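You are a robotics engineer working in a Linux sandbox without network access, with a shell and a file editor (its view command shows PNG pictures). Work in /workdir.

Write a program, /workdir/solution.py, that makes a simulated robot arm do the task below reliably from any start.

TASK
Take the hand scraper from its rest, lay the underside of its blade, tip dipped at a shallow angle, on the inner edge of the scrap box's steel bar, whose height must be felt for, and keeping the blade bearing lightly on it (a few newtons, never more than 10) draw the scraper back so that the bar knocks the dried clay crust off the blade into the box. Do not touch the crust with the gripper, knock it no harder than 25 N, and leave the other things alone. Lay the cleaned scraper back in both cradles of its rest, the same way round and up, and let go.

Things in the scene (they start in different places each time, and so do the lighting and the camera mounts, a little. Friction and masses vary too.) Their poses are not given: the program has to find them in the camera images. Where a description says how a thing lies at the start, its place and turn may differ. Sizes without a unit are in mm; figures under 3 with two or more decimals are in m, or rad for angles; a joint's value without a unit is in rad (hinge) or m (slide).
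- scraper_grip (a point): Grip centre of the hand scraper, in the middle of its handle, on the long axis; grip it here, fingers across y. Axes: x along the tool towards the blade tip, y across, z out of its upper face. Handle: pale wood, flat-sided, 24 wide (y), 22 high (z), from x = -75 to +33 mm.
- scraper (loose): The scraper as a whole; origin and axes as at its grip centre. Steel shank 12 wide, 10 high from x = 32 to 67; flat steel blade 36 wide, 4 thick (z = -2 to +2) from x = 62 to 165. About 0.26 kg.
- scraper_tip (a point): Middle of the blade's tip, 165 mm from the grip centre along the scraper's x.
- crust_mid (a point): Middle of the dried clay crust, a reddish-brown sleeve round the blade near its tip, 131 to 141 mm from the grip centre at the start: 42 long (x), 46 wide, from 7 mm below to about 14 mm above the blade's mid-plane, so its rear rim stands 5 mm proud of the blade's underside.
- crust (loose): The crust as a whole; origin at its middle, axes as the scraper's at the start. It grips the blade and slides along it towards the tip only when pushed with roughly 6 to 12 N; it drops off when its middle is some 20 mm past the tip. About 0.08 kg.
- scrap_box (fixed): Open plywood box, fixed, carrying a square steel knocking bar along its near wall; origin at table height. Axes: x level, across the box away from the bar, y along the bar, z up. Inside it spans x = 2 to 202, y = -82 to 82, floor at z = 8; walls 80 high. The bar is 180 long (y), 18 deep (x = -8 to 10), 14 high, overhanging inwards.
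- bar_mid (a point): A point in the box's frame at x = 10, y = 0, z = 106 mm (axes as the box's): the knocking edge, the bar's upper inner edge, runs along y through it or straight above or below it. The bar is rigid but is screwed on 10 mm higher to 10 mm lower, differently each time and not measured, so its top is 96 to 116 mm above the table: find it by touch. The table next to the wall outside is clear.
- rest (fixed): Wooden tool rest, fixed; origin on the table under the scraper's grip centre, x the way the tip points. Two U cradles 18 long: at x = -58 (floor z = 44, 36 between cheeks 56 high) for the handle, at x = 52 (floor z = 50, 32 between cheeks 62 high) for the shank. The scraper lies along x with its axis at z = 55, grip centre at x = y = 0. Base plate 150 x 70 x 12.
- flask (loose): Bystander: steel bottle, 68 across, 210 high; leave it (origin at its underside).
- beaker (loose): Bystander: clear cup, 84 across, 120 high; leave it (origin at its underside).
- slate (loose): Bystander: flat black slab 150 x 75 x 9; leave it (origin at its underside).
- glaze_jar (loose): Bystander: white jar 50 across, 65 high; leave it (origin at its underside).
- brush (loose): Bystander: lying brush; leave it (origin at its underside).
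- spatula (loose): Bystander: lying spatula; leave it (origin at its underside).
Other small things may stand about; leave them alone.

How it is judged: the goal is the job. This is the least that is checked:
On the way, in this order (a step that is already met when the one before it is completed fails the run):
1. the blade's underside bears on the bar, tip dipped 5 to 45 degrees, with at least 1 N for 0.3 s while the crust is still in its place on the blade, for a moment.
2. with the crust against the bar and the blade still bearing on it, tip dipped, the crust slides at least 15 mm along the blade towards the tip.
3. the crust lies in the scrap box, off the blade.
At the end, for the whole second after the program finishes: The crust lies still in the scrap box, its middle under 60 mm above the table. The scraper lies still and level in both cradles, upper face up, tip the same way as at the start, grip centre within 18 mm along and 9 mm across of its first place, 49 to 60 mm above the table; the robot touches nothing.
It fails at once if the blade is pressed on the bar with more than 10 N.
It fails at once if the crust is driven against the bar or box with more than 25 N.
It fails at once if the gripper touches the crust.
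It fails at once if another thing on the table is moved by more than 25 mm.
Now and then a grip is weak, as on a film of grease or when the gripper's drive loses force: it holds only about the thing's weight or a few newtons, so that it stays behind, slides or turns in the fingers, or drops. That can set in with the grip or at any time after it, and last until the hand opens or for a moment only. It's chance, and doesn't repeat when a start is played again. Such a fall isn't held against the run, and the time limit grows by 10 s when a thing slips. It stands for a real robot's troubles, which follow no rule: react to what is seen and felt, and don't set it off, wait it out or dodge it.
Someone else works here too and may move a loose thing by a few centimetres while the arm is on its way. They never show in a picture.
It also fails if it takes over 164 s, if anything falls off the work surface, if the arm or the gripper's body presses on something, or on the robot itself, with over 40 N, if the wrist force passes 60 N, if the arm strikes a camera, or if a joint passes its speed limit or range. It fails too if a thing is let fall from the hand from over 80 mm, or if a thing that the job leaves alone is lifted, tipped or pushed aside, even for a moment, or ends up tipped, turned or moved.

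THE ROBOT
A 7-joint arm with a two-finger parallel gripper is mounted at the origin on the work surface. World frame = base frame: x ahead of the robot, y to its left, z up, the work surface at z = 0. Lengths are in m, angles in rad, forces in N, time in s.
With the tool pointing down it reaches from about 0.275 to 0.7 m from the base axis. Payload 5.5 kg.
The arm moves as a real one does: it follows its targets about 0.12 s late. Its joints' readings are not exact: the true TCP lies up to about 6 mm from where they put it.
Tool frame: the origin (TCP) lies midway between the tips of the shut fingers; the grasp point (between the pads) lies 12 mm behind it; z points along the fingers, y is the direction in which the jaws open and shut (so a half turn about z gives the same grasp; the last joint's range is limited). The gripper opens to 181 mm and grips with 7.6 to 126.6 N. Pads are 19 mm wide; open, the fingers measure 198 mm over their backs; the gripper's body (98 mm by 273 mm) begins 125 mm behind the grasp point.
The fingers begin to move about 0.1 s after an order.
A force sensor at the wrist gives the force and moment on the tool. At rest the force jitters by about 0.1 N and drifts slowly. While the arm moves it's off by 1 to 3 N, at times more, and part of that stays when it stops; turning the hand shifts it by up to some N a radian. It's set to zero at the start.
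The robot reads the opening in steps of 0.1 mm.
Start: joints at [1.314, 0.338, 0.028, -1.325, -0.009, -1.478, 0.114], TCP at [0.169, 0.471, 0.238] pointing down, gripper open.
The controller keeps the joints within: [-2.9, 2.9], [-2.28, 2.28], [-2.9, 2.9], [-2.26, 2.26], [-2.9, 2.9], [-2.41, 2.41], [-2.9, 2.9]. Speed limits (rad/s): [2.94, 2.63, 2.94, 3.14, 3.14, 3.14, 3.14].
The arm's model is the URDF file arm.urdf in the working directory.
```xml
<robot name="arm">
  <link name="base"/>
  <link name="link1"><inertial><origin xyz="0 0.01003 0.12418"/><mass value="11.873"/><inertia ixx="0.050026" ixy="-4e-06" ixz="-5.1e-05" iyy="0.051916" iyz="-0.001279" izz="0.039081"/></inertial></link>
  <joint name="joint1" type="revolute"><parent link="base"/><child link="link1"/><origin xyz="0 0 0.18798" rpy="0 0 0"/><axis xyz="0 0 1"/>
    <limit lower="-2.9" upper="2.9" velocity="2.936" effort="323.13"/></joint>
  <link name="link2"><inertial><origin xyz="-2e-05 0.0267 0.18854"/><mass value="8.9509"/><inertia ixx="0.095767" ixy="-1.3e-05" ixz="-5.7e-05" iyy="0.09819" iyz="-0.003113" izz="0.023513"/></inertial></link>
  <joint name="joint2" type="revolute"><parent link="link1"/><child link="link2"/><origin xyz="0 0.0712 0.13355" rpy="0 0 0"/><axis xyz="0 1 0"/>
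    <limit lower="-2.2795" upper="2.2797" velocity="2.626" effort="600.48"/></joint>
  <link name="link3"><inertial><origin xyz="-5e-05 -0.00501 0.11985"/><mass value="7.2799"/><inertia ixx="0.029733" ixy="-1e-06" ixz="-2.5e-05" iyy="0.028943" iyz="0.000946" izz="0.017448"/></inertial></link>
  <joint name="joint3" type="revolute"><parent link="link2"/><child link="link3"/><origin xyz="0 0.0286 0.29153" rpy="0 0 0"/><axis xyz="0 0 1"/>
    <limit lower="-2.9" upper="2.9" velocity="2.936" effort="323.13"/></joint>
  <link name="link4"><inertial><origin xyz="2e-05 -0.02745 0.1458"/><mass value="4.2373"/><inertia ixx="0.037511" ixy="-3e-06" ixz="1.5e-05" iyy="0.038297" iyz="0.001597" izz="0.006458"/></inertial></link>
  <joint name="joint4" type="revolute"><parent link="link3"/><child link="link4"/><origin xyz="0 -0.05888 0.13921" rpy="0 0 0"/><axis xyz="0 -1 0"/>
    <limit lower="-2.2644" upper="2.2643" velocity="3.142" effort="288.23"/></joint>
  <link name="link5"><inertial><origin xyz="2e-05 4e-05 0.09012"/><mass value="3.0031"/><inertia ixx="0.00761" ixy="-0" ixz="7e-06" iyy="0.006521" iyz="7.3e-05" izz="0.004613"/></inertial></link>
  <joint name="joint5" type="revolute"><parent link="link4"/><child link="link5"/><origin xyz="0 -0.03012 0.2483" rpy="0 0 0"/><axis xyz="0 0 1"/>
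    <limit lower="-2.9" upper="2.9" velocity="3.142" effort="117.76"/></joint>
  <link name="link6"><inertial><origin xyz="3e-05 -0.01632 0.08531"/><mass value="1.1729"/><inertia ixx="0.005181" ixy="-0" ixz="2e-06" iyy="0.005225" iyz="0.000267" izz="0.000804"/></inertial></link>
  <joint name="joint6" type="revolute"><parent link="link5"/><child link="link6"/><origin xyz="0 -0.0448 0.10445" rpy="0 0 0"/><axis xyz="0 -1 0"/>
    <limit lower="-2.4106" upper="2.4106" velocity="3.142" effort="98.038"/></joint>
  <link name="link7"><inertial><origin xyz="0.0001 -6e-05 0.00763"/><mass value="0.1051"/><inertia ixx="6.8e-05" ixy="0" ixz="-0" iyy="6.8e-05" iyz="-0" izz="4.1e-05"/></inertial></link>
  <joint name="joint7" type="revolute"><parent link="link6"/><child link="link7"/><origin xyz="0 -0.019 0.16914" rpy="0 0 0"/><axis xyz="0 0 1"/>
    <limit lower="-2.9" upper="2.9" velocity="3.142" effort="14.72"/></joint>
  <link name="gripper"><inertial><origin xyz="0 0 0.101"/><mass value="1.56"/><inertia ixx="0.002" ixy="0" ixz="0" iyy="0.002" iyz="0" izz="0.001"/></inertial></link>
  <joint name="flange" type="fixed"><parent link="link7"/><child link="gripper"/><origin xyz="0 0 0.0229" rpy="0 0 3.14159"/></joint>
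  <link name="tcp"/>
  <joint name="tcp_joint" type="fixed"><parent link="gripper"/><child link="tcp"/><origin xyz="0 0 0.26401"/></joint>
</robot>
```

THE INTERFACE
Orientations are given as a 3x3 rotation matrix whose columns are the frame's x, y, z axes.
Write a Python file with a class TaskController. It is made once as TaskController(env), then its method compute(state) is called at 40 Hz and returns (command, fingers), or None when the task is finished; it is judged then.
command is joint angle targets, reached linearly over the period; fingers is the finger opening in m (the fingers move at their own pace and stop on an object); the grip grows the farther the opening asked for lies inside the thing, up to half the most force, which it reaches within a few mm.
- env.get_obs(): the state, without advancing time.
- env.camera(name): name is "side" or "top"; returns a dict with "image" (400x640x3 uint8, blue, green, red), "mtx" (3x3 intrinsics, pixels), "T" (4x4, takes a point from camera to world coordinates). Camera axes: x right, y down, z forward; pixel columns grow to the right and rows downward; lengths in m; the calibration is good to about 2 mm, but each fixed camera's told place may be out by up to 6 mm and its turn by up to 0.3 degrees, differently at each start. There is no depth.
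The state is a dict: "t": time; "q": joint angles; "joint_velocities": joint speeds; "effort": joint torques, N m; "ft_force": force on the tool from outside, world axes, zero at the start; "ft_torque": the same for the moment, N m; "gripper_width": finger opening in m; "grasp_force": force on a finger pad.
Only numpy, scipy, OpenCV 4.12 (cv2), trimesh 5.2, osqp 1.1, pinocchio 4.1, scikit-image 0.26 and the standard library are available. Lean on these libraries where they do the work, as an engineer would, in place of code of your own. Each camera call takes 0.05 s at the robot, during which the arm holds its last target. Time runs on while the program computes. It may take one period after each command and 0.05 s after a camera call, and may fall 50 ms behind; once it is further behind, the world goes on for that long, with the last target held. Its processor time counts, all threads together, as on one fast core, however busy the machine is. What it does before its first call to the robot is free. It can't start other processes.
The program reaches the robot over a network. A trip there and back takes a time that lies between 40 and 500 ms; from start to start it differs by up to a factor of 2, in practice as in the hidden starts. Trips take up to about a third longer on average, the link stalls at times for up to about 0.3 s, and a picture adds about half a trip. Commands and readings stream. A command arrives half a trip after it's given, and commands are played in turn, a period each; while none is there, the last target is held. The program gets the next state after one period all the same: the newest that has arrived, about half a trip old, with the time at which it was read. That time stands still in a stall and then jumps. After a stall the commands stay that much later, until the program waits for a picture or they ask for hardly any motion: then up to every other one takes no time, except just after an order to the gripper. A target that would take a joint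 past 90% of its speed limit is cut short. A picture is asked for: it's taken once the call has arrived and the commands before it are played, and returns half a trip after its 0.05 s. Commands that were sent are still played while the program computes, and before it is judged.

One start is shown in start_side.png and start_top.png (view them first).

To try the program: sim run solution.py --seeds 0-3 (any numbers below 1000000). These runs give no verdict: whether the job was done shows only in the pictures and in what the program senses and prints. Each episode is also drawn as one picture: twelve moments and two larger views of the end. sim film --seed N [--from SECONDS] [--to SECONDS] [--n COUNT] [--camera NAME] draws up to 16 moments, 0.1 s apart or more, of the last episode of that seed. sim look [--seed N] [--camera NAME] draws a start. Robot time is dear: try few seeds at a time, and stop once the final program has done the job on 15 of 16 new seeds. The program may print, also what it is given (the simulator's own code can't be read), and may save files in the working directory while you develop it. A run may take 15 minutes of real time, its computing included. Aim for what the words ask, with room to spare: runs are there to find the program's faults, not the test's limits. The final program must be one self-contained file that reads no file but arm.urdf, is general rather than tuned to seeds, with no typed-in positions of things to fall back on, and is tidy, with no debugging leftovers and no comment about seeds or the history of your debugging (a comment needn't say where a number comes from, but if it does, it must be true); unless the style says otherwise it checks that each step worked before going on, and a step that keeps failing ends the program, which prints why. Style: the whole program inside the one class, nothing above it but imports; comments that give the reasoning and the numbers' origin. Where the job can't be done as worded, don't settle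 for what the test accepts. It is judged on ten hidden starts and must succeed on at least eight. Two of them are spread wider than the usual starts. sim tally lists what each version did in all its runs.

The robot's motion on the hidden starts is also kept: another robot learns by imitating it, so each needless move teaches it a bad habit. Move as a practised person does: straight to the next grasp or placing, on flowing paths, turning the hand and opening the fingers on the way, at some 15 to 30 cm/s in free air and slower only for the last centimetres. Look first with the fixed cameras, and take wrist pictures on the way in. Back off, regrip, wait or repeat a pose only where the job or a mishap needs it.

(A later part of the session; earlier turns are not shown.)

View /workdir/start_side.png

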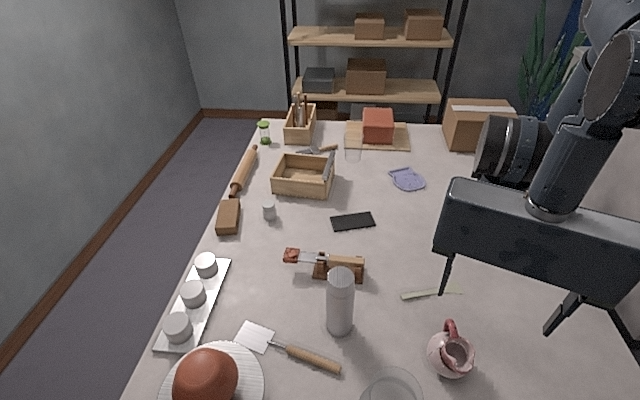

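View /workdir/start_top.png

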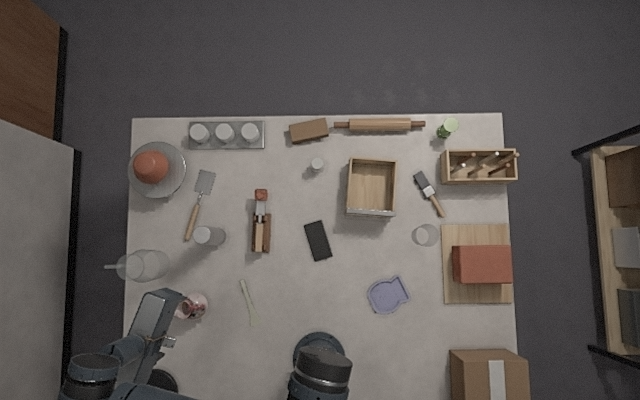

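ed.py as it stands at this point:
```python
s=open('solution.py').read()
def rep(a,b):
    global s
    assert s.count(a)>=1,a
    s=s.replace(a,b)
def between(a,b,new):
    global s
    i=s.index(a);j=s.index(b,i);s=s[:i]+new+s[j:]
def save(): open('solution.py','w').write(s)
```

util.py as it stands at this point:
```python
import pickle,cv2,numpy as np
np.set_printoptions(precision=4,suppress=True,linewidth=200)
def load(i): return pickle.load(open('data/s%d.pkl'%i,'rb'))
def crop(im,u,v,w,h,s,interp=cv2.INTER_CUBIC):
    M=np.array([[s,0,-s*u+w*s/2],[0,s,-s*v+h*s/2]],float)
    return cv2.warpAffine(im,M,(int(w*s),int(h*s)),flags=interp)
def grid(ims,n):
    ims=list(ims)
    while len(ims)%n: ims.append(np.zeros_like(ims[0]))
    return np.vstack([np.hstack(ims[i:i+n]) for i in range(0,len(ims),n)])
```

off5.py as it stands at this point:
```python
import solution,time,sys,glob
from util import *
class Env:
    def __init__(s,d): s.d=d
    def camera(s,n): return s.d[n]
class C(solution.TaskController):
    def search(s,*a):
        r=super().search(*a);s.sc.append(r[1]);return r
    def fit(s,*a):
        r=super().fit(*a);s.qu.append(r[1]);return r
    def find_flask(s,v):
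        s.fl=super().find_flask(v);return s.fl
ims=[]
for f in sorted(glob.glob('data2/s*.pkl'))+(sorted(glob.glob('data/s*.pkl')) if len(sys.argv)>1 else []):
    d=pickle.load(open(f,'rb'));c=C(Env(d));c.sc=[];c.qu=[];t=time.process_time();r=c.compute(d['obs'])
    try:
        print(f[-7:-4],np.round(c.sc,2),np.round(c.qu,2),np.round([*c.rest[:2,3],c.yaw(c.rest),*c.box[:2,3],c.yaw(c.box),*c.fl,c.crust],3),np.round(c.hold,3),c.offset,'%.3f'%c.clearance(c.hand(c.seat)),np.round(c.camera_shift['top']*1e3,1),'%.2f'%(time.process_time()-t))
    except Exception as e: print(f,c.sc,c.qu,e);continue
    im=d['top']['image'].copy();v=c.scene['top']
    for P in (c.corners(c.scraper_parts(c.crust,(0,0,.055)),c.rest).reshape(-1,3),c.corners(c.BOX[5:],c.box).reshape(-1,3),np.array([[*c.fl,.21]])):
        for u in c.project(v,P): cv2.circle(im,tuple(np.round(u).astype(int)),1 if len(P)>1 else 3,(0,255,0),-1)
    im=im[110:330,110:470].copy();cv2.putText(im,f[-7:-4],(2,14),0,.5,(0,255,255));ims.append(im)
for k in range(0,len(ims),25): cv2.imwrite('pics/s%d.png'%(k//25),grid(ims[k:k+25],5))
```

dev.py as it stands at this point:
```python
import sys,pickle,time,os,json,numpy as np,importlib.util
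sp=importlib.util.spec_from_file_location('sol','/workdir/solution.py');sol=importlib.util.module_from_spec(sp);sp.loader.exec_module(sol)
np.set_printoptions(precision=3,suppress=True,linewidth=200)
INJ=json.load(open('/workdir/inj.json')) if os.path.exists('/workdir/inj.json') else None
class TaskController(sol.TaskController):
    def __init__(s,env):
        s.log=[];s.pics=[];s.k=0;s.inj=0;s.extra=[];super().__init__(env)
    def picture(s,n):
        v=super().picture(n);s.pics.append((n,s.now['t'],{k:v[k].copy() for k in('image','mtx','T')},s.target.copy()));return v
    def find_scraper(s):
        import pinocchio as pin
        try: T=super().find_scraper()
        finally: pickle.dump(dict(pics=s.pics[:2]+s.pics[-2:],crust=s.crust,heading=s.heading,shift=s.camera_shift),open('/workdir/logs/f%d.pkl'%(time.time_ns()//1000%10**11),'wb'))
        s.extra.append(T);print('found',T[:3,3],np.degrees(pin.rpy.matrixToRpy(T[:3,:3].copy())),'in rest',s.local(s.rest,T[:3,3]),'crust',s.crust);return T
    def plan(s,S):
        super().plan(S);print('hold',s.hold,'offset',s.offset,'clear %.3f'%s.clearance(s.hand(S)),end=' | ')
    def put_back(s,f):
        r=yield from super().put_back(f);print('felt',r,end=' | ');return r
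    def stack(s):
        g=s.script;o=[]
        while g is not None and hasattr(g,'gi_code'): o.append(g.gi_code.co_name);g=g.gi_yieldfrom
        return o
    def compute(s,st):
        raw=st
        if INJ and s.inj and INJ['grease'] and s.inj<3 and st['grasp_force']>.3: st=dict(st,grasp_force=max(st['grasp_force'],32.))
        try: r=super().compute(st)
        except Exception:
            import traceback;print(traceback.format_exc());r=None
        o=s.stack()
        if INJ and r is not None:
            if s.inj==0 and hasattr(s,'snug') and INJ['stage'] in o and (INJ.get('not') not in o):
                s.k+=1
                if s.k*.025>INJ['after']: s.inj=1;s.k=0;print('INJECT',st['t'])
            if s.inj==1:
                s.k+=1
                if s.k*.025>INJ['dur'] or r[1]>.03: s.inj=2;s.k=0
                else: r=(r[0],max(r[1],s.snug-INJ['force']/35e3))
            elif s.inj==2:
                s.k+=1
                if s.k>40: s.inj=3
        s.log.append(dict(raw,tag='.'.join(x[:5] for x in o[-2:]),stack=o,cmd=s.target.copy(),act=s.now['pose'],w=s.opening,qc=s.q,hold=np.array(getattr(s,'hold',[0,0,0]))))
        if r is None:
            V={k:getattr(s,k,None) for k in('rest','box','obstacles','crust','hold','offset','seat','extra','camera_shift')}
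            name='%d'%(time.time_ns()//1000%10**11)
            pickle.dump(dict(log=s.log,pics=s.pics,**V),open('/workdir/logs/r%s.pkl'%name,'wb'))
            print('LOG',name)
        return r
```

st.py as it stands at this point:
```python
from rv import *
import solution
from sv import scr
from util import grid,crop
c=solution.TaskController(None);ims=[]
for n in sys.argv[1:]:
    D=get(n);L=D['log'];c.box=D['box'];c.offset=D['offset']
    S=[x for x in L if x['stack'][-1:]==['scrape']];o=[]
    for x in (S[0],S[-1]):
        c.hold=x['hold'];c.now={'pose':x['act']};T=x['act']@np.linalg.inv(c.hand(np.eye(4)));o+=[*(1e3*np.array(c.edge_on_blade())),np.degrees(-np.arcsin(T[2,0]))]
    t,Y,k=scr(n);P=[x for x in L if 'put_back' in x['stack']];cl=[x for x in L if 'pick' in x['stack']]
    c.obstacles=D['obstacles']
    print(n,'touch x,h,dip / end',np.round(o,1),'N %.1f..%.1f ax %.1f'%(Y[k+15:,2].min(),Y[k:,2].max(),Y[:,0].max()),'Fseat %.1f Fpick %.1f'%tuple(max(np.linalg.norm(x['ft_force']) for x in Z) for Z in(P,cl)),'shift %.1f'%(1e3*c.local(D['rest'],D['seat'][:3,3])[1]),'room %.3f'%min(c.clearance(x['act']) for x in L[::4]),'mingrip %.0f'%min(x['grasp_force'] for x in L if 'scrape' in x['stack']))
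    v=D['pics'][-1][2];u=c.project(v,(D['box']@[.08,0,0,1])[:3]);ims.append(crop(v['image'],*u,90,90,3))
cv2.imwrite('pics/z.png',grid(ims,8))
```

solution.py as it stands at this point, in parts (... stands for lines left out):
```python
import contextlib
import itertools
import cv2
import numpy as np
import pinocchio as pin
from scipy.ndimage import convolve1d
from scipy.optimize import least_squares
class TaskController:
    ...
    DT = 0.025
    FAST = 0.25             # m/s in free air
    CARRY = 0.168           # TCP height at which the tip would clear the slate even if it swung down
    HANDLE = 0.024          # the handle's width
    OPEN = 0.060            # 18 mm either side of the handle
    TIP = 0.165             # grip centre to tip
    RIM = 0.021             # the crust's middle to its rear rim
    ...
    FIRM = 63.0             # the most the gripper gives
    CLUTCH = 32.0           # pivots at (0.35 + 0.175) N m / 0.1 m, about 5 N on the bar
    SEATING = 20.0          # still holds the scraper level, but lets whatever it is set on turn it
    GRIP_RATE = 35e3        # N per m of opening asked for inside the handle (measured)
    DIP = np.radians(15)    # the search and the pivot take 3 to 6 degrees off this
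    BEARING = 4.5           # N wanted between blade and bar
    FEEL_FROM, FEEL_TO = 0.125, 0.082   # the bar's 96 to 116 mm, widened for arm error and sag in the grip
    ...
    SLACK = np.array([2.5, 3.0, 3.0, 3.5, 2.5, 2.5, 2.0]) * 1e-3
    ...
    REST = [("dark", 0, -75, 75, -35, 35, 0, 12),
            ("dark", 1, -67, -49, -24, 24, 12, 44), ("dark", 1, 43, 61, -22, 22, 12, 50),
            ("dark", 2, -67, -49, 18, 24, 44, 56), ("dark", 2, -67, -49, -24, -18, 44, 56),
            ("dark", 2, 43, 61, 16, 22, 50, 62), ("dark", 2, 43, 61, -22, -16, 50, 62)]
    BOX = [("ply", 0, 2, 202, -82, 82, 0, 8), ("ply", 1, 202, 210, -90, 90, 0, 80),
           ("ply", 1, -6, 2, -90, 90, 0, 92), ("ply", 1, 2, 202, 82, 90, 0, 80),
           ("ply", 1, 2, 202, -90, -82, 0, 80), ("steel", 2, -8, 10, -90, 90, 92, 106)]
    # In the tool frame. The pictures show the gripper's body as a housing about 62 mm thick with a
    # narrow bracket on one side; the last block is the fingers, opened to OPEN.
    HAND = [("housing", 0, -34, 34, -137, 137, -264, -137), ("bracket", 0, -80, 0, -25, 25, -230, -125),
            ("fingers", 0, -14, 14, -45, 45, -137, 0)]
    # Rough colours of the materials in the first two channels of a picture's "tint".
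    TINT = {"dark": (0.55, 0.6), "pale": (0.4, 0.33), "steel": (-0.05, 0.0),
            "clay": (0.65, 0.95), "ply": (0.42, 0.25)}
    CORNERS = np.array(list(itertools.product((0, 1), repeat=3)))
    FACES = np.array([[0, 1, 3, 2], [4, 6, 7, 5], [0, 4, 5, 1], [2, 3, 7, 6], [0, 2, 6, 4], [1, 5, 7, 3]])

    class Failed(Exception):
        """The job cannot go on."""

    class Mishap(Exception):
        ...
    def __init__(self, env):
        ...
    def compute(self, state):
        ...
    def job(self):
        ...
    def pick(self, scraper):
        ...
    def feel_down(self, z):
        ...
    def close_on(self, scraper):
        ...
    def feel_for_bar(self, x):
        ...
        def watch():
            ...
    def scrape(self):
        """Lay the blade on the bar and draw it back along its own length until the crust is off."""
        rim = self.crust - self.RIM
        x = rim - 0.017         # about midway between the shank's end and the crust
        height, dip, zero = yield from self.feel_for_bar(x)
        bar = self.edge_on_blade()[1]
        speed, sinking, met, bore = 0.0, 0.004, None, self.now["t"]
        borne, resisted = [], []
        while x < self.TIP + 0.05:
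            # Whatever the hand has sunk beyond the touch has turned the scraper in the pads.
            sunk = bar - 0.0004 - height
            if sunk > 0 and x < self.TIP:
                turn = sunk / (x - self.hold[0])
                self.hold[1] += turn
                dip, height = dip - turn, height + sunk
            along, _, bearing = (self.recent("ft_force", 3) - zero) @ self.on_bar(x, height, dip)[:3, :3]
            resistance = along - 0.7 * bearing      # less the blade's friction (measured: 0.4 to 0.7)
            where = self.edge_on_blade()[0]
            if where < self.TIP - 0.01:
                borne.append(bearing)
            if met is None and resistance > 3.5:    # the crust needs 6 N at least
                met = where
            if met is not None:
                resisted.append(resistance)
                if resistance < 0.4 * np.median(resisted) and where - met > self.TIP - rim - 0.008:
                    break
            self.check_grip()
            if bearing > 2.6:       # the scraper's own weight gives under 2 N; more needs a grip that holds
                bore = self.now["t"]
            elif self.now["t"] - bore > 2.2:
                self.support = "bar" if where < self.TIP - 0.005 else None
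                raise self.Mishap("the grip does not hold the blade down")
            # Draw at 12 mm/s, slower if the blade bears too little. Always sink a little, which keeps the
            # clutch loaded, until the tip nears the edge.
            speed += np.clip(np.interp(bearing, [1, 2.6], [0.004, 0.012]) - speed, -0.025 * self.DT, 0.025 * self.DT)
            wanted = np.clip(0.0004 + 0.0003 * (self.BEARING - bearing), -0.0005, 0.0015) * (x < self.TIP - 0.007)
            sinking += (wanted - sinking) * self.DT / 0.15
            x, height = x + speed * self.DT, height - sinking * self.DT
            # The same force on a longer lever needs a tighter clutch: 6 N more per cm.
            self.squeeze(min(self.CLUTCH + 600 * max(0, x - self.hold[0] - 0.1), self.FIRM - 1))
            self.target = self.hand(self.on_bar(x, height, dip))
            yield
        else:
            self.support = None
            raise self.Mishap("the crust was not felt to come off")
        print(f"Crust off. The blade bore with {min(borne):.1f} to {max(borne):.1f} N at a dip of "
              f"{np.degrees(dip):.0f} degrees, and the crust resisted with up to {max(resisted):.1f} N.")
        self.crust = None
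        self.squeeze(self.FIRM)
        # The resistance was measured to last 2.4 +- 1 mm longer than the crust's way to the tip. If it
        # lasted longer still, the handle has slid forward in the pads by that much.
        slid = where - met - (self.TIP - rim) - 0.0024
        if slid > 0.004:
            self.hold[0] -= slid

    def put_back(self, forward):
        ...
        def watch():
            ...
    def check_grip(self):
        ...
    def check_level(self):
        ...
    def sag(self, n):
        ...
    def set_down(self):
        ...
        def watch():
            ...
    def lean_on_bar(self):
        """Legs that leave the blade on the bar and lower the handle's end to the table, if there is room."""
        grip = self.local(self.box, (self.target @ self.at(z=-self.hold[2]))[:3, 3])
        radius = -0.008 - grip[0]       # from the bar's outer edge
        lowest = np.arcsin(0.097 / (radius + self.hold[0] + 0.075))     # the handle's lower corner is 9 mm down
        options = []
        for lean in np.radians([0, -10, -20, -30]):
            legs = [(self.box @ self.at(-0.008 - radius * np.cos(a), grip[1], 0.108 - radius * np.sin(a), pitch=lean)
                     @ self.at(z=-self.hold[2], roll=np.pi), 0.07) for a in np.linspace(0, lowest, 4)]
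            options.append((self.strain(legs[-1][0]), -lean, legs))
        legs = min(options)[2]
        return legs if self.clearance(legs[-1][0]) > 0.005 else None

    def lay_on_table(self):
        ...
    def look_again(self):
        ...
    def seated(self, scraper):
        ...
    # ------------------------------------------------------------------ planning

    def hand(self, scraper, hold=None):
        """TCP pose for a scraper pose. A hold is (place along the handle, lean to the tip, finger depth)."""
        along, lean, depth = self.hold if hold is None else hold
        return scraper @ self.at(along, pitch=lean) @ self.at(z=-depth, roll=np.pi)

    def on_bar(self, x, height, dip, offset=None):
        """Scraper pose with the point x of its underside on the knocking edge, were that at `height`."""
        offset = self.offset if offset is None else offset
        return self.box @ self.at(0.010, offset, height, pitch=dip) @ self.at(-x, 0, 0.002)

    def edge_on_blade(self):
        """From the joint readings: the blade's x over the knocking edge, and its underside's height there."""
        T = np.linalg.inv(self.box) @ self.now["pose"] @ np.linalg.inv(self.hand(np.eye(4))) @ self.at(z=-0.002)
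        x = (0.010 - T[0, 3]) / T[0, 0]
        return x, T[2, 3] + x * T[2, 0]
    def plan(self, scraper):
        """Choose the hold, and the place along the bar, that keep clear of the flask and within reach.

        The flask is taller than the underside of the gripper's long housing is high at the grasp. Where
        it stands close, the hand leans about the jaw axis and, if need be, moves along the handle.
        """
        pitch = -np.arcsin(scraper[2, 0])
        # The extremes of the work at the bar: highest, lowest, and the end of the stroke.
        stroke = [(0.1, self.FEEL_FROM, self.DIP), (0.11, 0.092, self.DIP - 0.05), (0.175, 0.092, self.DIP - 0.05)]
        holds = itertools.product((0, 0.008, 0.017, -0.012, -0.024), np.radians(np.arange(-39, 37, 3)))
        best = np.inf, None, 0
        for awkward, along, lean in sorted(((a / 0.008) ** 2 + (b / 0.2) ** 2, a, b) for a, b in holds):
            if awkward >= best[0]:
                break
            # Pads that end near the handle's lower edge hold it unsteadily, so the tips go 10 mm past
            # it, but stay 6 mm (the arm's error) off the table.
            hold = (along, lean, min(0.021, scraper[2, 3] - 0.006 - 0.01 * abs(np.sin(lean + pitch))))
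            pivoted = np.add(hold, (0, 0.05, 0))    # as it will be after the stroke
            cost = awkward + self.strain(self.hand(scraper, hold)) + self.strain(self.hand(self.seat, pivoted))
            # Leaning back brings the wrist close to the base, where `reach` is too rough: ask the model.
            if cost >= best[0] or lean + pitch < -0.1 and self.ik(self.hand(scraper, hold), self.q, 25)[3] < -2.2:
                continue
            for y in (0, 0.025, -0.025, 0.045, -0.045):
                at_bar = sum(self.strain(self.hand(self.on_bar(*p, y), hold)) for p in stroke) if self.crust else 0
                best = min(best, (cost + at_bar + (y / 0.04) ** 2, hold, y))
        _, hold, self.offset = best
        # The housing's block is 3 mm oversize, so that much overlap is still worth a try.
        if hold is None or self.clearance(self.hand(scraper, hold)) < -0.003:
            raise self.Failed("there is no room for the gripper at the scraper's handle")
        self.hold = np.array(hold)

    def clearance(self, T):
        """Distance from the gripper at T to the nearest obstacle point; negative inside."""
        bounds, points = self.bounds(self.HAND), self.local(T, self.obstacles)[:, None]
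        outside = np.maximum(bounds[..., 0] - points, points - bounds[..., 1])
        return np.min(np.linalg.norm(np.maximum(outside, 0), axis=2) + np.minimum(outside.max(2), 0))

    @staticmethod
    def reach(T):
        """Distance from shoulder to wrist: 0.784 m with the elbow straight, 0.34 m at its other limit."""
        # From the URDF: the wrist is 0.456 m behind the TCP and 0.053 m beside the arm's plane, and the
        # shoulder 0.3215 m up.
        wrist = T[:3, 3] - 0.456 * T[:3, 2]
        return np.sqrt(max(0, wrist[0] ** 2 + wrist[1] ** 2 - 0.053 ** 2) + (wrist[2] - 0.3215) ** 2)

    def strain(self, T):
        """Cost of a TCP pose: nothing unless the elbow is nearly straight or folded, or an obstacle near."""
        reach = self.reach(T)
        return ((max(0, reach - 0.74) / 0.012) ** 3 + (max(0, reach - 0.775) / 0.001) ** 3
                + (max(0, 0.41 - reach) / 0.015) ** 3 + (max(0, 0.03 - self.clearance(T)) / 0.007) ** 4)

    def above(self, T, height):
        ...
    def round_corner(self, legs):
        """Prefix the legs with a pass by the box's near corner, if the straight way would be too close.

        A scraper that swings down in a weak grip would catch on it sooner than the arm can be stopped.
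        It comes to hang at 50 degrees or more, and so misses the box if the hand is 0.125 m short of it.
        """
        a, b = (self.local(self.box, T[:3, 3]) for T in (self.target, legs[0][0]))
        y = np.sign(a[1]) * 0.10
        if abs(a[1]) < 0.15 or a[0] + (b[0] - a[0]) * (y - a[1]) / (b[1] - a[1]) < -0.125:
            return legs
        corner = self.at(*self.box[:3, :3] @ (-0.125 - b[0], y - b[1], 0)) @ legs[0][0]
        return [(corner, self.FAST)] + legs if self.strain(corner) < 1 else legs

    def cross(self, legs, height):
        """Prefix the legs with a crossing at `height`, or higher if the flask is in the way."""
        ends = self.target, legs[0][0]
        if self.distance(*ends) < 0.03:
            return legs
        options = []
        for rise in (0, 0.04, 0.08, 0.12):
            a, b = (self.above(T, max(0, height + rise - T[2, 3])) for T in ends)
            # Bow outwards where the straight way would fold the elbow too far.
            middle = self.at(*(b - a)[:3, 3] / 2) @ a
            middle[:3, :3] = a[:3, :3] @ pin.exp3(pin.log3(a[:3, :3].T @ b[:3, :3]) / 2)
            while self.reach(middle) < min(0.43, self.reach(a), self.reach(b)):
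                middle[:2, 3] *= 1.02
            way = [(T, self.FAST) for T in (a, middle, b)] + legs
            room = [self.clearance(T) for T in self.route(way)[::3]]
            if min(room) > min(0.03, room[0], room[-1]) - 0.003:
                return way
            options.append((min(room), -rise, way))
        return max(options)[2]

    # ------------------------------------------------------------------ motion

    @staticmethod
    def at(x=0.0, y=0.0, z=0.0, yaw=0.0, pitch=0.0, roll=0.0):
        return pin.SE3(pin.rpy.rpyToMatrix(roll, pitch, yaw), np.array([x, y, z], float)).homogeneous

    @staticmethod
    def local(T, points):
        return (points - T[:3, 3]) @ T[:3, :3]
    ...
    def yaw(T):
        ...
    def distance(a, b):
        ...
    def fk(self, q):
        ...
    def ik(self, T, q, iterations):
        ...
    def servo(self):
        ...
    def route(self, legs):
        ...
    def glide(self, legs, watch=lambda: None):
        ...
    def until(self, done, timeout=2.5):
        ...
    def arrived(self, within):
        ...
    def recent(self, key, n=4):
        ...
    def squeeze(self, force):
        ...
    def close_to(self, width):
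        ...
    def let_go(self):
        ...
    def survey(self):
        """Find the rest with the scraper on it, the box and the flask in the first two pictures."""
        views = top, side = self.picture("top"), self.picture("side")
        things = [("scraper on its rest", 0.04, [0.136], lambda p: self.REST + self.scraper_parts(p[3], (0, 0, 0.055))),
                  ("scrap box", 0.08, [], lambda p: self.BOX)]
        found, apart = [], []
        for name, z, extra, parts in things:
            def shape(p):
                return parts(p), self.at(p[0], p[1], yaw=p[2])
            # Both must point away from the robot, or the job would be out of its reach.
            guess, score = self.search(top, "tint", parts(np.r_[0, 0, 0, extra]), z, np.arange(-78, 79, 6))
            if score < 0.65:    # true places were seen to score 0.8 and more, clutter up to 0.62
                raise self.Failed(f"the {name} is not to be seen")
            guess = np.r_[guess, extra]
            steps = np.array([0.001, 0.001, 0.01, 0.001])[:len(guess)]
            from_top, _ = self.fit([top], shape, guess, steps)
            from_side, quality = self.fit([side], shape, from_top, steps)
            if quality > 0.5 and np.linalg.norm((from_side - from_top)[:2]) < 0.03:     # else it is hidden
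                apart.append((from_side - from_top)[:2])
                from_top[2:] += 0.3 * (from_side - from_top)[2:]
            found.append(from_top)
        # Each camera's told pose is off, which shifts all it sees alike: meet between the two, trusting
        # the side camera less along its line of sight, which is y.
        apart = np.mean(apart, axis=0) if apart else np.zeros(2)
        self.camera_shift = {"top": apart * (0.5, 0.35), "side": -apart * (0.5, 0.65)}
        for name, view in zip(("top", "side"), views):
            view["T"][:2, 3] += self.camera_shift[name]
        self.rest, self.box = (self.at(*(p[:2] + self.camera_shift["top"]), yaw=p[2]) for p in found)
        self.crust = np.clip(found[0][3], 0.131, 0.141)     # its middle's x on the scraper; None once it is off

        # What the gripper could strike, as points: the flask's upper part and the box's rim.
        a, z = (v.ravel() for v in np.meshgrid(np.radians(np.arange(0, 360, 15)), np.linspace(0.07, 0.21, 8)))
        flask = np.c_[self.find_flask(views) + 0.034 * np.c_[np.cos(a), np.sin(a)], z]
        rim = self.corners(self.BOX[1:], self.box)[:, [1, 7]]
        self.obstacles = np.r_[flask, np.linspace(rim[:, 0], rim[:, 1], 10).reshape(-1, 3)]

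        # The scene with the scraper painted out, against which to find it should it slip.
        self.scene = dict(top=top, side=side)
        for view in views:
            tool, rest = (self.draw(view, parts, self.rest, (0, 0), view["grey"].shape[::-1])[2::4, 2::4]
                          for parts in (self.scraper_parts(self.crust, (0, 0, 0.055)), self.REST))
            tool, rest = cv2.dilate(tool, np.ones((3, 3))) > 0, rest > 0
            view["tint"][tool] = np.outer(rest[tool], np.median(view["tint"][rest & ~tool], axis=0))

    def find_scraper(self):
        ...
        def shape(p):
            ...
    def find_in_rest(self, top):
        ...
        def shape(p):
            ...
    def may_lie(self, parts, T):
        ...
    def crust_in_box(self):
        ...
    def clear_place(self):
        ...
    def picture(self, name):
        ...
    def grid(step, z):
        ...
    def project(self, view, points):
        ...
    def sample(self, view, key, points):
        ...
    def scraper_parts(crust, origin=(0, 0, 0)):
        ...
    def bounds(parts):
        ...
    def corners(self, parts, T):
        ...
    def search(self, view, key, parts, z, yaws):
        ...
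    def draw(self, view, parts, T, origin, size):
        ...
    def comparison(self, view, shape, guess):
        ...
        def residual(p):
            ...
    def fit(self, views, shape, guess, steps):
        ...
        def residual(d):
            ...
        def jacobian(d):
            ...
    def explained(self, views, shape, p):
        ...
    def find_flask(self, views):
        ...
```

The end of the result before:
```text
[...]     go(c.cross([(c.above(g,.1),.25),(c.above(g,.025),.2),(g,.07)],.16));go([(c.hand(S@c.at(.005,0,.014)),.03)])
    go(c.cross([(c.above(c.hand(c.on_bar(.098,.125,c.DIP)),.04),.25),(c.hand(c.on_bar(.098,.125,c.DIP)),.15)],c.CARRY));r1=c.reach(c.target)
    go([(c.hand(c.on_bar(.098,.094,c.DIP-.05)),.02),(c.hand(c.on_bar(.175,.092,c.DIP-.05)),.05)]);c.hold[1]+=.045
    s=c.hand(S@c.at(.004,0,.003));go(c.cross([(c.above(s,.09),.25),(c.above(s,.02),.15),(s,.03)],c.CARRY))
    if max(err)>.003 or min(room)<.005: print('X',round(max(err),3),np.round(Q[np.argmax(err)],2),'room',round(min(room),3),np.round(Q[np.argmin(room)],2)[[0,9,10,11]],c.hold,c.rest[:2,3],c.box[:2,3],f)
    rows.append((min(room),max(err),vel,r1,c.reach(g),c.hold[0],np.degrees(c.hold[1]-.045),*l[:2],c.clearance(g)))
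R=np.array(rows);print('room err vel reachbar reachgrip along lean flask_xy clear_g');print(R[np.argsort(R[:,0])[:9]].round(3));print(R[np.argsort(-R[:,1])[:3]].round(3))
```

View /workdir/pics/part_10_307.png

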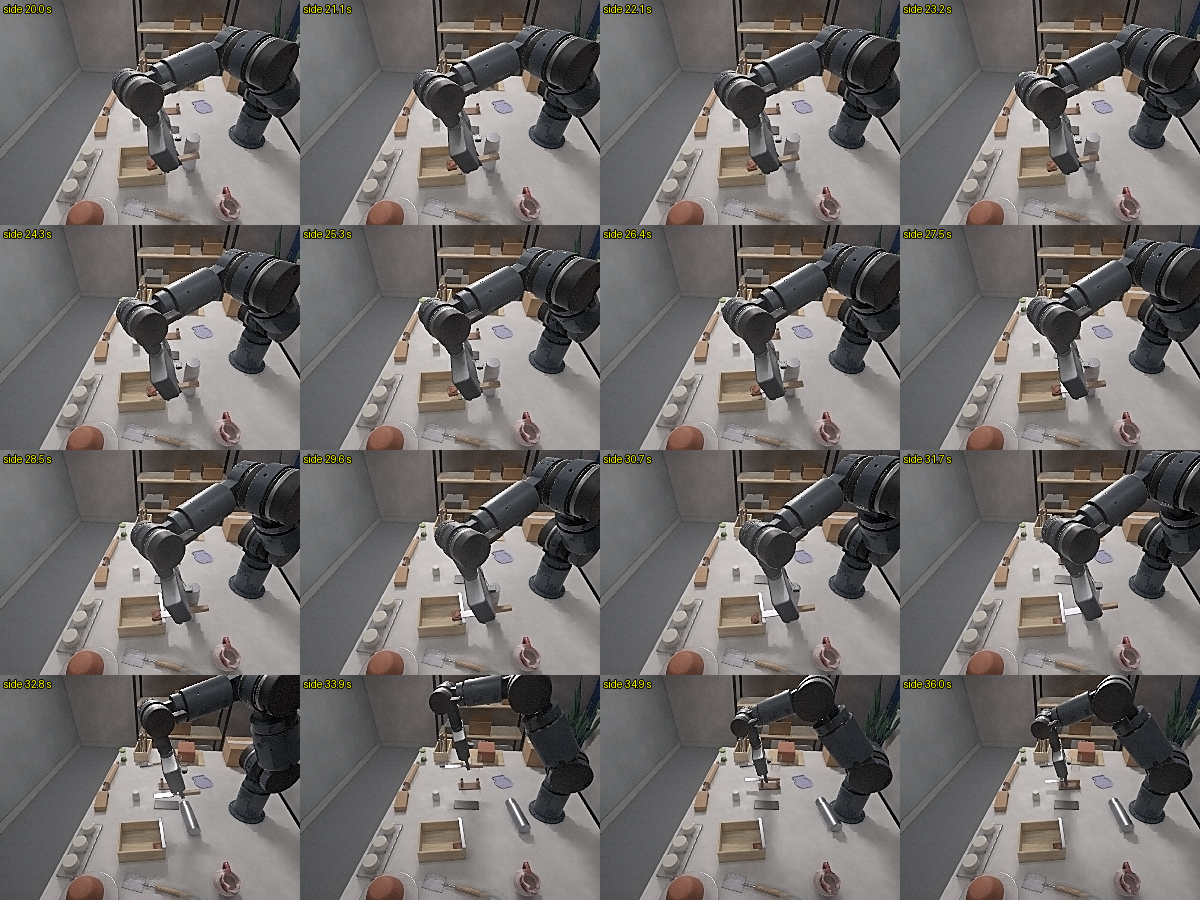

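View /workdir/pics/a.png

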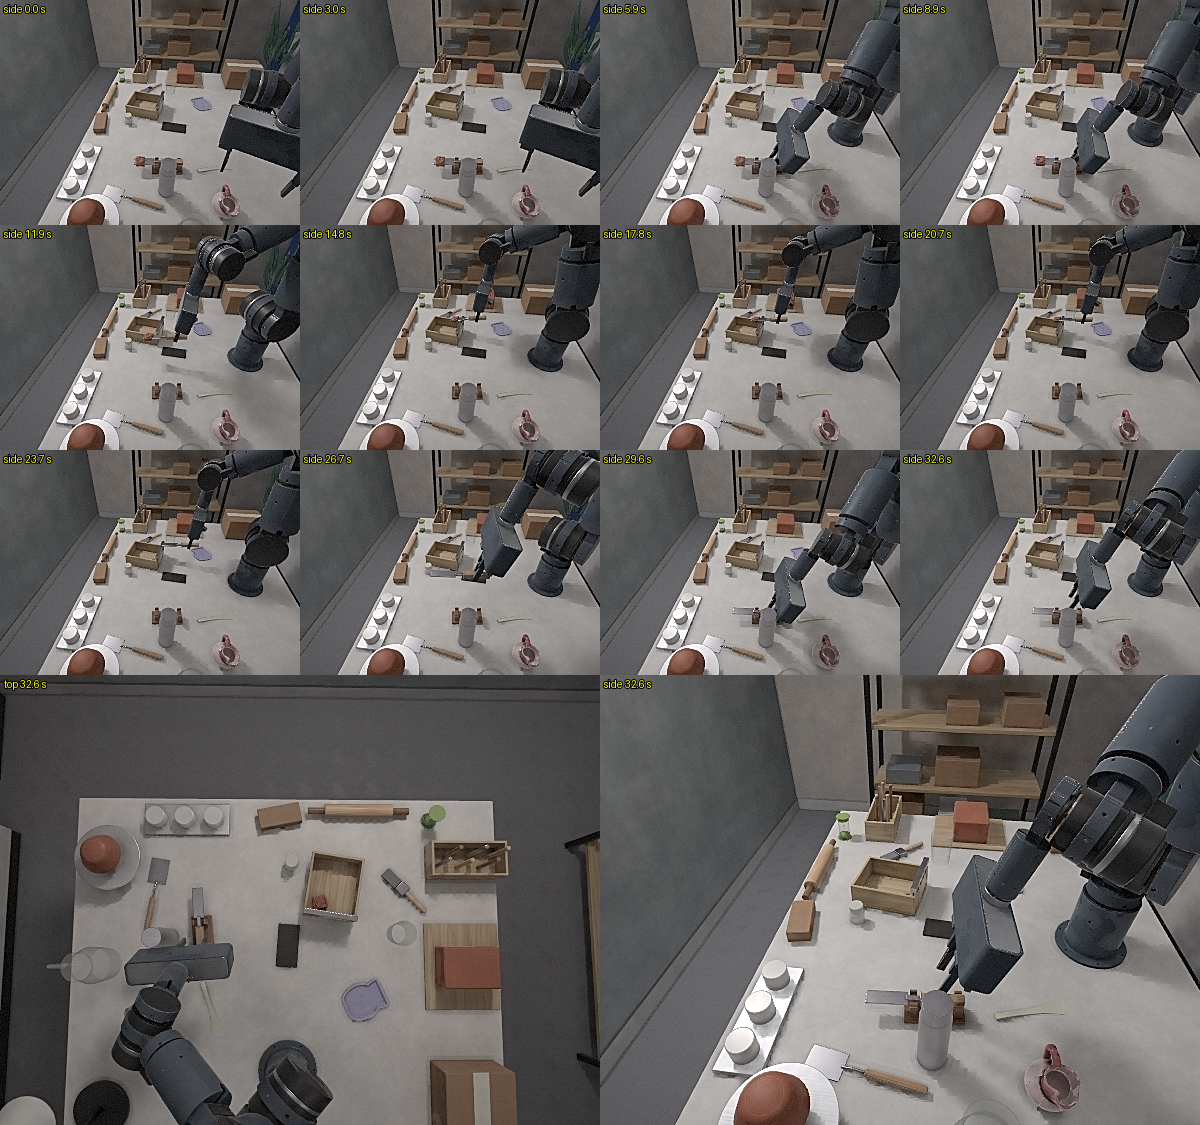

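```bash
cd /workdir && cp solution.py v6.py && cat > e8.py <<'EOF'
from ed import *
between('''    # In the tool frame. The pictures show''','''    # Rough colours''','''    # In the tool frame. The pictures show the gripper's body as a housing about 62 mm thick with a
    # narrow bracket on one side. The fingers are opened to OPEN, or closed on the handle.
    BODY = [("housing", 0, -34, 34, -137, 137, -264, -137), ("bracket", 0, -80, 0, -25, 25, -230, -125)]
    OPEN_HAND = BODY + [("fingers", 0, -14, 14, -45, 45, -137, 0)]
    CLOSED_HAND = BODY + [("fingers", 0, -14, 14, -27, 27, -137, 0)]
    LOAD = [("handle", 0, -75, 62, -12, 12, -11, 11), ("blade and crust", 0, 62, 165, -23, 23, -11, 14)]
''')
rep('''    def on_bar(self, x, height, dip, offset=None):
        """Scraper pose with the point x of its underside on the knocking edge, were that at `height`."""
        offset = self.offset if offset is None else offset
        return self.box @ self.at(0.010, offset, height, pitch=dip) @ self.at(-x, 0, 0.002)
''','''    def on_bar(self, x, height, dip, lane=None):
        """Scraper pose with the point x of its underside on the knocking edge, were that at `height`.

        A lane is (place along the bar, skew). Skewed about its own normal, the blade still lies flat on the edge.
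        """
        offset, skew = self.lane if lane is None else lane
        return self.box @ self.at(0.010, offset, height, pitch=dip) @ self.at(yaw=skew) @ self.at(-x, 0, 0.002)
''')
rep('''        """Choose the hold, and the place along the bar, that keep clear''','''        """Choose the hold, and the lane across the bar, that keep clear''')
rep('''        # The extremes of the work at the bar: highest, lowest, and the end of the stroke.
        stroke = [(0.1, self.FEEL_FROM, self.DIP), (0.11, 0.092, self.DIP - 0.05), (0.175, 0.092, self.DIP - 0.05)]
''','''        # The extremes of the work at the bar: highest, lowest, and the end of the stroke.
        stroke = [(0.1, self.FEEL_FROM, self.DIP), (0.11, 0.092, self.DIP - 0.05), (0.175, 0.092, self.DIP - 0.05)]
        # A skewed lane points the tip towards the box's middle, or the crust could meet a side wall.
        lanes = [(0, 0)] + [(side * y, -side * skew) for side in (1, -1) for y in (0.025, 0.045) for skew in (0, 0.15, 0.3)]
        lanes = sorted(((y / 0.04) ** 2 + (skew / 0.05) ** 2, y, skew) for y, skew in lanes)
''')
rep("best = np.inf, None, 0\n","best = np.inf, None, None\n")
between('''            for y in (0, 0.025, -0.025''','''        # The housing's block''','''            for detour, *lane in lanes:
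                if cost + detour < best[0]:
                    at_bar = [self.strain(self.hand(self.on_bar(*p, lane), hold), hold) for p in stroke if self.crust]
                    best = min(best, (cost + detour + sum(at_bar), hold, lane))
        _, hold, self.lane = best
''')
between('''    def clearance(self, T):''','''    @staticmethod
    def reach''','''    def clearance(self, T, hold=None):
        """Distance to the nearest obstacle from the open hand at T, or from hand and scraper in a hold."""
        if hold is None:
            return self.gap(self.OPEN_HAND, T, self.obstacles)
        return min(self.gap(self.CLOSED_HAND, T, self.obstacles),
                   self.gap(self.LOAD, T @ np.linalg.inv(self.hand(np.eye(4), hold)), self.flask))

    def gap(self, parts, T, points):
        """Distance from a shape at T to the nearest of the points; negative inside."""
        bounds, points = self.bounds(parts), self.local(T, points)[:, None]
        outside = np.maximum(bounds[..., 0] - points, points - bounds[..., 1])
        return np.min(np.linalg.norm(np.maximum(outside, 0), axis=2) + np.minimum(outside.max(2), 0))

''')
rep("def strain(self, T):","def strain(self, T, hold=None):")
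rep("(max(0, 0.03 - self.clearance(T)) / 0.007)","(max(0, 0.03 - self.clearance(T, hold)) / 0.007)")
rep('''        return [(corner, self.FAST)] + legs if self.strain(corner) < 1 else legs
''','''        free = all(self.strain(T, self.hold) < 1 for T in np.linspace(corner, legs[0][0], 4))
        return [(corner, self.FAST)] + legs if free else legs
''')
rep('''        options = []
        for rise in (0, 0.04, 0.08, 0.12):''','''        hold = self.hold if self.opening < self.OPEN else None
        options = []
        for rise in (0, 0.04, 0.08, 0.12):''')
between('''            room = [self.clearance(T) for T in self.route(way)[::3]]''','''        return max(options)[2]''','''            path = self.route(way)[::2]
            room = np.array([self.clearance(T, hold) for T in path])
            # Keep 30 mm away, except close to an end that is itself tighter than that.
            allowed = [[room[i] + 0.15 * self.distance(T, path[i]) for T in path] for i in (0, -1)]
            spare = np.min(room - np.minimum(0.03, np.min(allowed, axis=0)))
            if spare > -0.004:
                return way
            options.append((round(spare, 3), -rise, way))
''')
rep("        flask = np.c_[self.find_flask","        self.flask = np.c_[self.find_flask")
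rep("np.r_[flask, np.linspace","np.r_[self.flask, np.linspace")
rep('''        x = rim - 0.017         # about midway between the shank's end and the crust
''','''        # Start about midway between the shank's end and the crust, whose corner leads in a skewed lane.
        x = rim - 0.017 - 0.023 * abs(self.lane[1])
''')
save()
EOF
python e8.py; sed -i "s/'offset',s.offset/'lane',s.lane/; s/'hold','offset'/'hold','lane','flask'/" dev.py; sed -i "s/c.offset=D\['offset'\]/c.lane=D['lane'];c.flask=D['flask']/; s/min(c.clearance(x\['act'\]) for x in L\[::4\])/min(c.clearance(x['act'],x['hold'] if x['gripper_width']<.026 else None) for x in L[::4])/" st.py; sed -i 's/c.offset/c.lane/' off5.py
cat > off8.py <<'EOF'
import solution,sys,glob,time,os
from util import *
class Env:
    def __init__(s,d): s.d=d
    def camera(s,n): return s.d[n]
if not os.path.exists('lay.pkl'):
    o=[]
    for f in sorted(glob.glob('data2/s*.pkl'))+sorted(glob.glob('data/s*.pkl')):
        d=pickle.load(open(f,'rb'));c=solution.TaskController(Env(d));c.survey();o.append((f[-7:-4],c.rest,c.box,c.flask[:,:2].mean(0)))
    pickle.dump(o,open('lay.pkl','wb'))
lay=pickle.load(open('lay.pkl','rb'));q0=load(0)['obs']['q'];at=solution.TaskController.at;loc=solution.TaskController.local
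if len(sys.argv)>1:
    rng=np.random.default_rng(2);U=rng.uniform;W=float(sys.argv[1]);lay=[]
    def u(a,b): m,h=(a+b)/2,(b-a)/2*W;return U(m-h,m+h)
    while len(lay)<100:
        sg=rng.choice([1,-1,-1]);R=at(u(.40,.58),sg*u(.06,.34),yaw=u(-.27,.27));B=at(u(.43,.63),-sg*u(.09,.34),yaw=u(-.25,.25));f=np.array([u(.40,.49),u(.35,.445),0]) if U()<.7 else np.array([U(.3,.6),U(.2,.45),0])
        l=loc(R,f);b=loc(B,f)
        if np.hypot(max(-.075-l[0],l[0]-.165,0),l[1])<.095 or np.hypot(max(-b[0],b[0]-.21,0),max(abs(b[1])-.09,0))<.065 or abs(R[1,3]-B[1,3])<.17: continue
        lay.append((str(len(lay)),R,B,f[:2]))
n=0
for name,R,B,f in lay:
    c=solution.TaskController(None);c.rest,c.box=R,B
    a,z=(v.ravel() for v in np.meshgrid(np.linspace(0,2*np.pi,24,endpoint=False),np.linspace(.07,.21,8)))
    rim=c.corners(c.BOX[1:],c.box)[:,[1,7]];c.flask=np.c_[f+.034*np.c_[np.cos(a),np.sin(a)],z];c.obstacles=np.r_[c.flask,np.linspace(rim[:,0],rim[:,1],10).reshape(-1,3)]
    c.crust=.136;c.seat=S=c.rest@c.at(z=.055);c.q=q0.copy();t=time.process_time()
    try: c.plan(S)
    except c.Failed: print(name,'X no room',loc(R,np.r_[f,0]));continue
    t=time.process_time()-t;c.target=c.fk(c.q);g=c.hand(S);room=[];err=[];top=[]
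    def go(legs):
        r=[];z=[]
        for c.target in c.route(legs):
            c.servo();T=c.fk(c.q);r.append(c.clearance(T,c.hold if c.opening<.05 else None));err.append(np.linalg.norm(T[:3,3]-c.target[:3,3]));z.append(T[2,3])
        room.append(min(r));top.append(z[len(z)//2])
    go(c.cross([(c.above(g,.1),.25),(c.above(g,.025),.2),(g,.07)],.16));c.opening=.02;go([(c.hand(S@c.at(.005,0,.014)),.03)])
    rd=c.hand(c.on_bar(.098,.125,c.DIP));t1=time.process_time();w=c.cross(c.round_corner([(c.above(rd,.04),.25),(rd,.12)]),c.CARRY);t1=time.process_time()-t1;go(w)
    go([(c.hand(c.on_bar(.098,.094,c.DIP-.05)),.02),(c.hand(c.on_bar(.175,.092,c.DIP-.05)),.05)]);c.hold[1]+=.045
    s=c.hand(S@c.at(.004,0,.003));go(c.cross([(c.above(s,.09),.25),(c.above(s,.02),.15),(s,.03)],c.CARRY))
    bad=min(room)<.005 or max(err)>.003;n+=bad
    if bad or len(sys.argv)==1 and(min(room)<.025 or max(top[2:])>.2 or c.lane[1]): print(name,'X' if bad else ' ','room',np.round(room,3),'z',np.round(top,2)[::2],'err %.3f'%max(err),c.hold.round(2)[:2],c.lane,'fl rest',loc(R,np.r_[f,0])[:2].round(2),'box',loc(B,np.r_[f,0])[:2].round(2),'%.2f %.2f'%(t,t1))
print('bad',n)
EOF
python off8.py; python off8.py 1.25
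```

```text
214   room [0.135 0.294 0.049 0.021 0.09 ] z [0.19 0.17 0.17] err 0.000 [ 0.   -0.01] [0, 0] fl rest [-0.22  0.63] box [0.01 0.15] 0.00 0.01
301 X room [0.002 0.006 0.007 0.051 0.011] z [0.18 0.17 0.17] err 0.000 [0.02 0.41] [0.045, 0] fl rest [-0.01  0.14] box [0.07 0.65] 0.21 0.02
305   room [0.023 0.023 0.027 0.05  0.031] z [0.24 0.17 0.17] err 0.000 [0.01 0.57] [0, 0] fl rest [-0.02  0.13] box [-0.04  0.61] 0.03 0.01
307   room [0.031 0.246 0.024 0.015 0.018] z [0.24 0.25 0.25] err 0.000 [ 0.01 -0.06] [0.045, -0.15] fl rest [-0.04  0.44] box [-0.14 -0.01] 0.52 0.04
310   room [0.08  0.221 0.029 0.025 0.032] z [0.19 0.17 0.17] err 0.000 [ 0.   -0.16] [-0.045, 0.15] fl rest [-0.07  0.47] box [-0.07  0.03] 0.29 0.01
311   room [0.194 0.216 0.055 0.024 0.066] z [0.19 0.17 0.17] err 0.000 [ 0.   -0.11] [-0.045, 0] fl rest [-0.06  0.55] box [-0.04  0.14] 0.04 0.01
314   room [0.022 0.022 0.027 0.057 0.031] z [0.24 0.17 0.17] err 0.000 [0.02 0.15] [0.045, 0] fl rest [-0.06  0.11] box [-0.18  0.66] 0.18 0.01
319   room [0.019 0.014 0.014 0.09  0.01 ] z [0.18 0.17 0.17] err 0.000 [-0.02 -0.27] [0, 0] fl rest [0.03 0.1 ] box [-0.14  0.47] 0.04 0.01
324   room [0.023 0.025 0.027 0.055 0.029] z [0.24 0.17 0.17] err 0.000 [0.01 0.41] [0, 0] fl rest [-0.04  0.12] box [-0.11  0.55] 0.02 0.01
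328   room [0.104 0.223 0.056 0.023 0.051] z [0.19 0.17 0.17] err 0.000 [ 0.   -0.16] [0, 0] fl rest [0.05 0.56] box [-0.06  0.13] 0.08 0.02
329   room [0.015 0.01  0.01  0.09  0.006] z [0.18 0.17 0.17] err 0.000 [-0.02 -0.27] [0, 0] fl rest [0.02 0.15] box [0.13 0.71] 0.07 0.02
332   room [0.155 0.4   0.044 0.023 0.037] z [0.19 0.17 0.17] err 0.000 [ 0.   -0.16] [0, 0] fl rest [-0.09  0.69] box [-0.11  0.1 ] 0.04 0.01
333 X room [0.014 0.009 0.009 0.089 0.004] z [0.18 0.17 0.17] err 0.000 [-0.02 -0.37] [0, 0] fl rest [0.01 0.11] box [0.08 0.62] 0.06 0.01
339   room [0.006 0.008 0.01  0.049 0.015] z [0.24 0.17 0.17] err 0.000 [0.02 0.46] [0.045, 0] fl rest [-0.01  0.11] box [-0.03  0.6 ] 0.11 0.02
340   room [0.148 0.281 0.04  0.023 0.044] z [0.19 0.17 0.17] err 0.000 [ 0.   -0.16] [0, 0] fl rest [-0.2   0.58] box [-0.07  0.1 ] 0.08 0.02
345 X room [ 0.009  0.004  0.004  0.086 -0.   ] z [0.18 0.17 0.17] err 0.000 [-0.02 -0.32] [-0.045, 0] fl rest [0.01 0.12] box [-0.16  0.53] 0.09 0.01
/s0   room [0.145 0.164 0.053 0.023 0.037] z [0.19 0.17 0.17] err 0.000 [ 0.   -0.16] [0, 0] fl rest [0.04 0.5 ] box [-0.09  0.11] 0.04 0.01
/s1   room [0.024 0.024 0.029 0.064 0.033] z [0.24 0.17 0.17] err 0.000 [0.01 0.25] [0.045, 0] fl rest [-0.06  0.1 ] box [-0.02  0.7 ] 0.04 0.01
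/s2   room [0.144 0.363 0.048 0.024 0.027] z [0.19 0.17 0.17] err 0.000 [0.   0.04] [-0.025, 0] fl rest [-0.17  0.66] box [-0.12  0.08] 0.02 0.01
/s3   room [0.022 0.023 0.025 0.067 0.029] z [0.18 0.17 0.17] err 0.000 [0.   0.25] [0, 0] fl rest [-0.04  0.18] box [-0.03  0.63] 0.01 0.01
/s5   room [0.015 0.016 0.02  0.055 0.025] z [0.24 0.17 0.17] err 0.000 [0.02 0.25] [0.045, 0] fl rest [-0.04  0.11] box [-0.21  0.66] 0.35 0.02
/s6   room [0.089 0.16  0.046 0.02  0.075] z [0.19 0.17 0.17] err 0.000 [0.   0.04] [0, 0] fl rest [-0.09  0.51] box [0.01 0.16] 0.00 0.02
/s9   room [0.015 0.017 0.019 0.047 0.022] z [0.24 0.17 0.17] err 0.000 [0.02 0.41] [0, 0] fl rest [-0.02  0.16] box [0.11 0.64] 0.04 0.01
bad 3
bad 0
```

```bash
cd /workdir && cat > e9.py <<'EOF'
from ed import *
rep('''            cost = awkward + self.strain(self.hand(scraper, hold)) + self.strain(self.hand(self.seat, pivoted))
''','''            cost = awkward + max(self.strain(self.hand(scraper @ self.at(*lift), hold)) for lift in ((), (0.005, 0, 0.03)))
            cost += self.strain(self.hand(self.seat @ self.at(0.004), pivoted))
''')
rep('''        lanes = [(0, 0)] + [(side * y, -side * skew) for side in (1, -1) for y in (0.025, 0.045) for skew in (0, 0.15, 0.3)]
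        lanes = sorted(((y / 0.04) ** 2 + (skew / 0.05) ** 2, y, skew) for y, skew in lanes)
''','''        lanes = itertools.product((0, 0.025, -0.025, 0.045, -0.045), (0, 0.15, -0.15, 0.3, -0.3))
        lanes = sorted(((y / 0.04) ** 2 + (skew / 0.05) ** 2, y, skew) for y, skew in lanes if y * skew <= 0)
''')
save()
EOF
python e9.py; python off8.py | cut -c1-170
```

```text
214   room [0.135 0.294 0.049 0.021 0.09 ] z [0.19 0.17 0.17] err 0.000 [ 0.   -0.01] [0, 0] fl rest [-0.22  0.63] box [0.01 0.15] 0.01 0.02
301 X room [0.002 0.006 0.007 0.051 0.011] z [0.18 0.17 0.17] err 0.000 [0.02 0.41] [0.045, 0] fl rest [-0.01  0.14] box [0.07 0.65] 0.29 0.02
305   room [0.023 0.023 0.027 0.05  0.031] z [0.24 0.17 0.17] err 0.000 [0.01 0.57] [0, 0] fl rest [-0.02  0.13] box [-0.04  0.61] 0.04 0.01
307   room [0.031 0.246 0.024 0.015 0.018] z [0.24 0.25 0.25] err 0.000 [ 0.01 -0.06] [0.045, -0.15] fl rest [-0.04  0.44] box [-0.14 -0.01] 0.88 0.05
310   room [0.08  0.221 0.029 0.025 0.032] z [0.19 0.17 0.17] err 0.000 [ 0.   -0.16] [-0.045, 0.15] fl rest [-0.07  0.47] box [-0.07  0.03] 0.52 0.01
311   room [0.194 0.216 0.055 0.024 0.066] z [0.19 0.17 0.17] err 0.000 [ 0.   -0.11] [-0.045, 0] fl rest [-0.06  0.55] box [-0.04  0.14] 0.04 0.01
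314   room [0.022 0.022 0.027 0.057 0.031] z [0.24 0.17 0.17] err 0.000 [0.02 0.15] [0.045, 0] fl rest [-0.06  0.11] box [-0.18  0.66] 0.34 0.02
319   room [0.019 0.014 0.014 0.09  0.01 ] z [0.18 0.17 0.17] err 0.000 [-0.02 -0.27] [0, 0] fl rest [0.03 0.1 ] box [-0.14  0.47] 0.07 0.01
328   room [0.104 0.223 0.056 0.023 0.051] z [0.19 0.17 0.17] err 0.000 [ 0.   -0.16] [0, 0] fl rest [0.05 0.56] box [-0.06  0.13] 0.06 0.01
329   room [0.015 0.01  0.01  0.09  0.006] z [0.18 0.17 0.17] err 0.000 [-0.02 -0.27] [0, 0] fl rest [0.02 0.15] box [0.13 0.71] 0.07 0.01
332   room [0.155 0.4   0.044 0.023 0.037] z [0.19 0.17 0.17] err 0.000 [ 0.   -0.16] [0, 0] fl rest [-0.09  0.69] box [-0.11  0.1 ] 0.07 0.02
333 X room [0.014 0.009 0.009 0.089 0.004] z [0.18 0.17 0.17] err 0.000 [-0.02 -0.37] [0, 0] fl rest [0.01 0.11] box [0.08 0.62] 0.06 0.01
339   room [0.006 0.008 0.01  0.049 0.015] z [0.24 0.17 0.17] err 0.000 [0.02 0.46] [0.045, 0] fl rest [-0.01  0.11] box [-0.03  0.6 ] 0.14 0.02
340   room [0.148 0.281 0.04  0.023 0.044] z [0.19 0.17 0.17] err 0.000 [ 0.   -0.16] [0, 0] fl rest [-0.2   0.58] box [-0.07  0.1 ] 0.08 0.01
345 X room [ 0.009  0.004  0.004  0.086 -0.   ] z [0.18 0.17 0.17] err 0.000 [-0.02 -0.32] [-0.045, 0] fl rest [0.01 0.12] box [-0.16  0.53] 0.12 0.02
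/s0   room [0.145 0.164 0.053 0.023 0.037] z [0.19 0.17 0.17] err 0.000 [ 0.   -0.16] [0, 0] fl rest [0.04 0.5 ] box [-0.09  0.11] 0.07 0.02
/s1   room [0.024 0.024 0.029 0.064 0.033] z [0.24 0.17 0.17] err 0.000 [0.01 0.25] [0.045, 0] fl rest [-0.06  0.1 ] box [-0.02  0.7 ] 0.04 0.02
/s2   room [0.144 0.363 0.048 0.024 0.027] z [0.19 0.17 0.17] err 0.000 [0.   0.04] [-0.025, 0] fl rest [-0.17  0.66] box [-0.12  0.08] 0.03 0.02
/s3   room [0.022 0.023 0.025 0.067 0.029] z [0.18 0.17 0.17] err 0.000 [0.   0.25] [0, 0] fl rest [-0.04  0.18] box [-0.03  0.63] 0.01 0.02
/s5   room [0.015 0.016 0.02  0.055 0.025] z [0.24 0.17 0.17] err 0.000 [0.02 0.25] [0.045, 0] fl rest [-0.04  0.11] box [-0.21  0.66] 0.47 0.02
/s6   room [0.089 0.16  0.046 0.02  0.075] z [0.19 0.17 0.17] err 0.000 [0.   0.04] [0, 0] fl rest [-0.09  0.51] box [0.01 0.16] 0.00 0.01
/s9   room [0.015 0.017 0.019 0.047 0.022] z [0.24 0.17 0.17] err 0.000 [0.02 0.41] [0, 0] fl rest [-0.02  0.16] box [0.11 0.64] 0.05 0.01
bad 3
```

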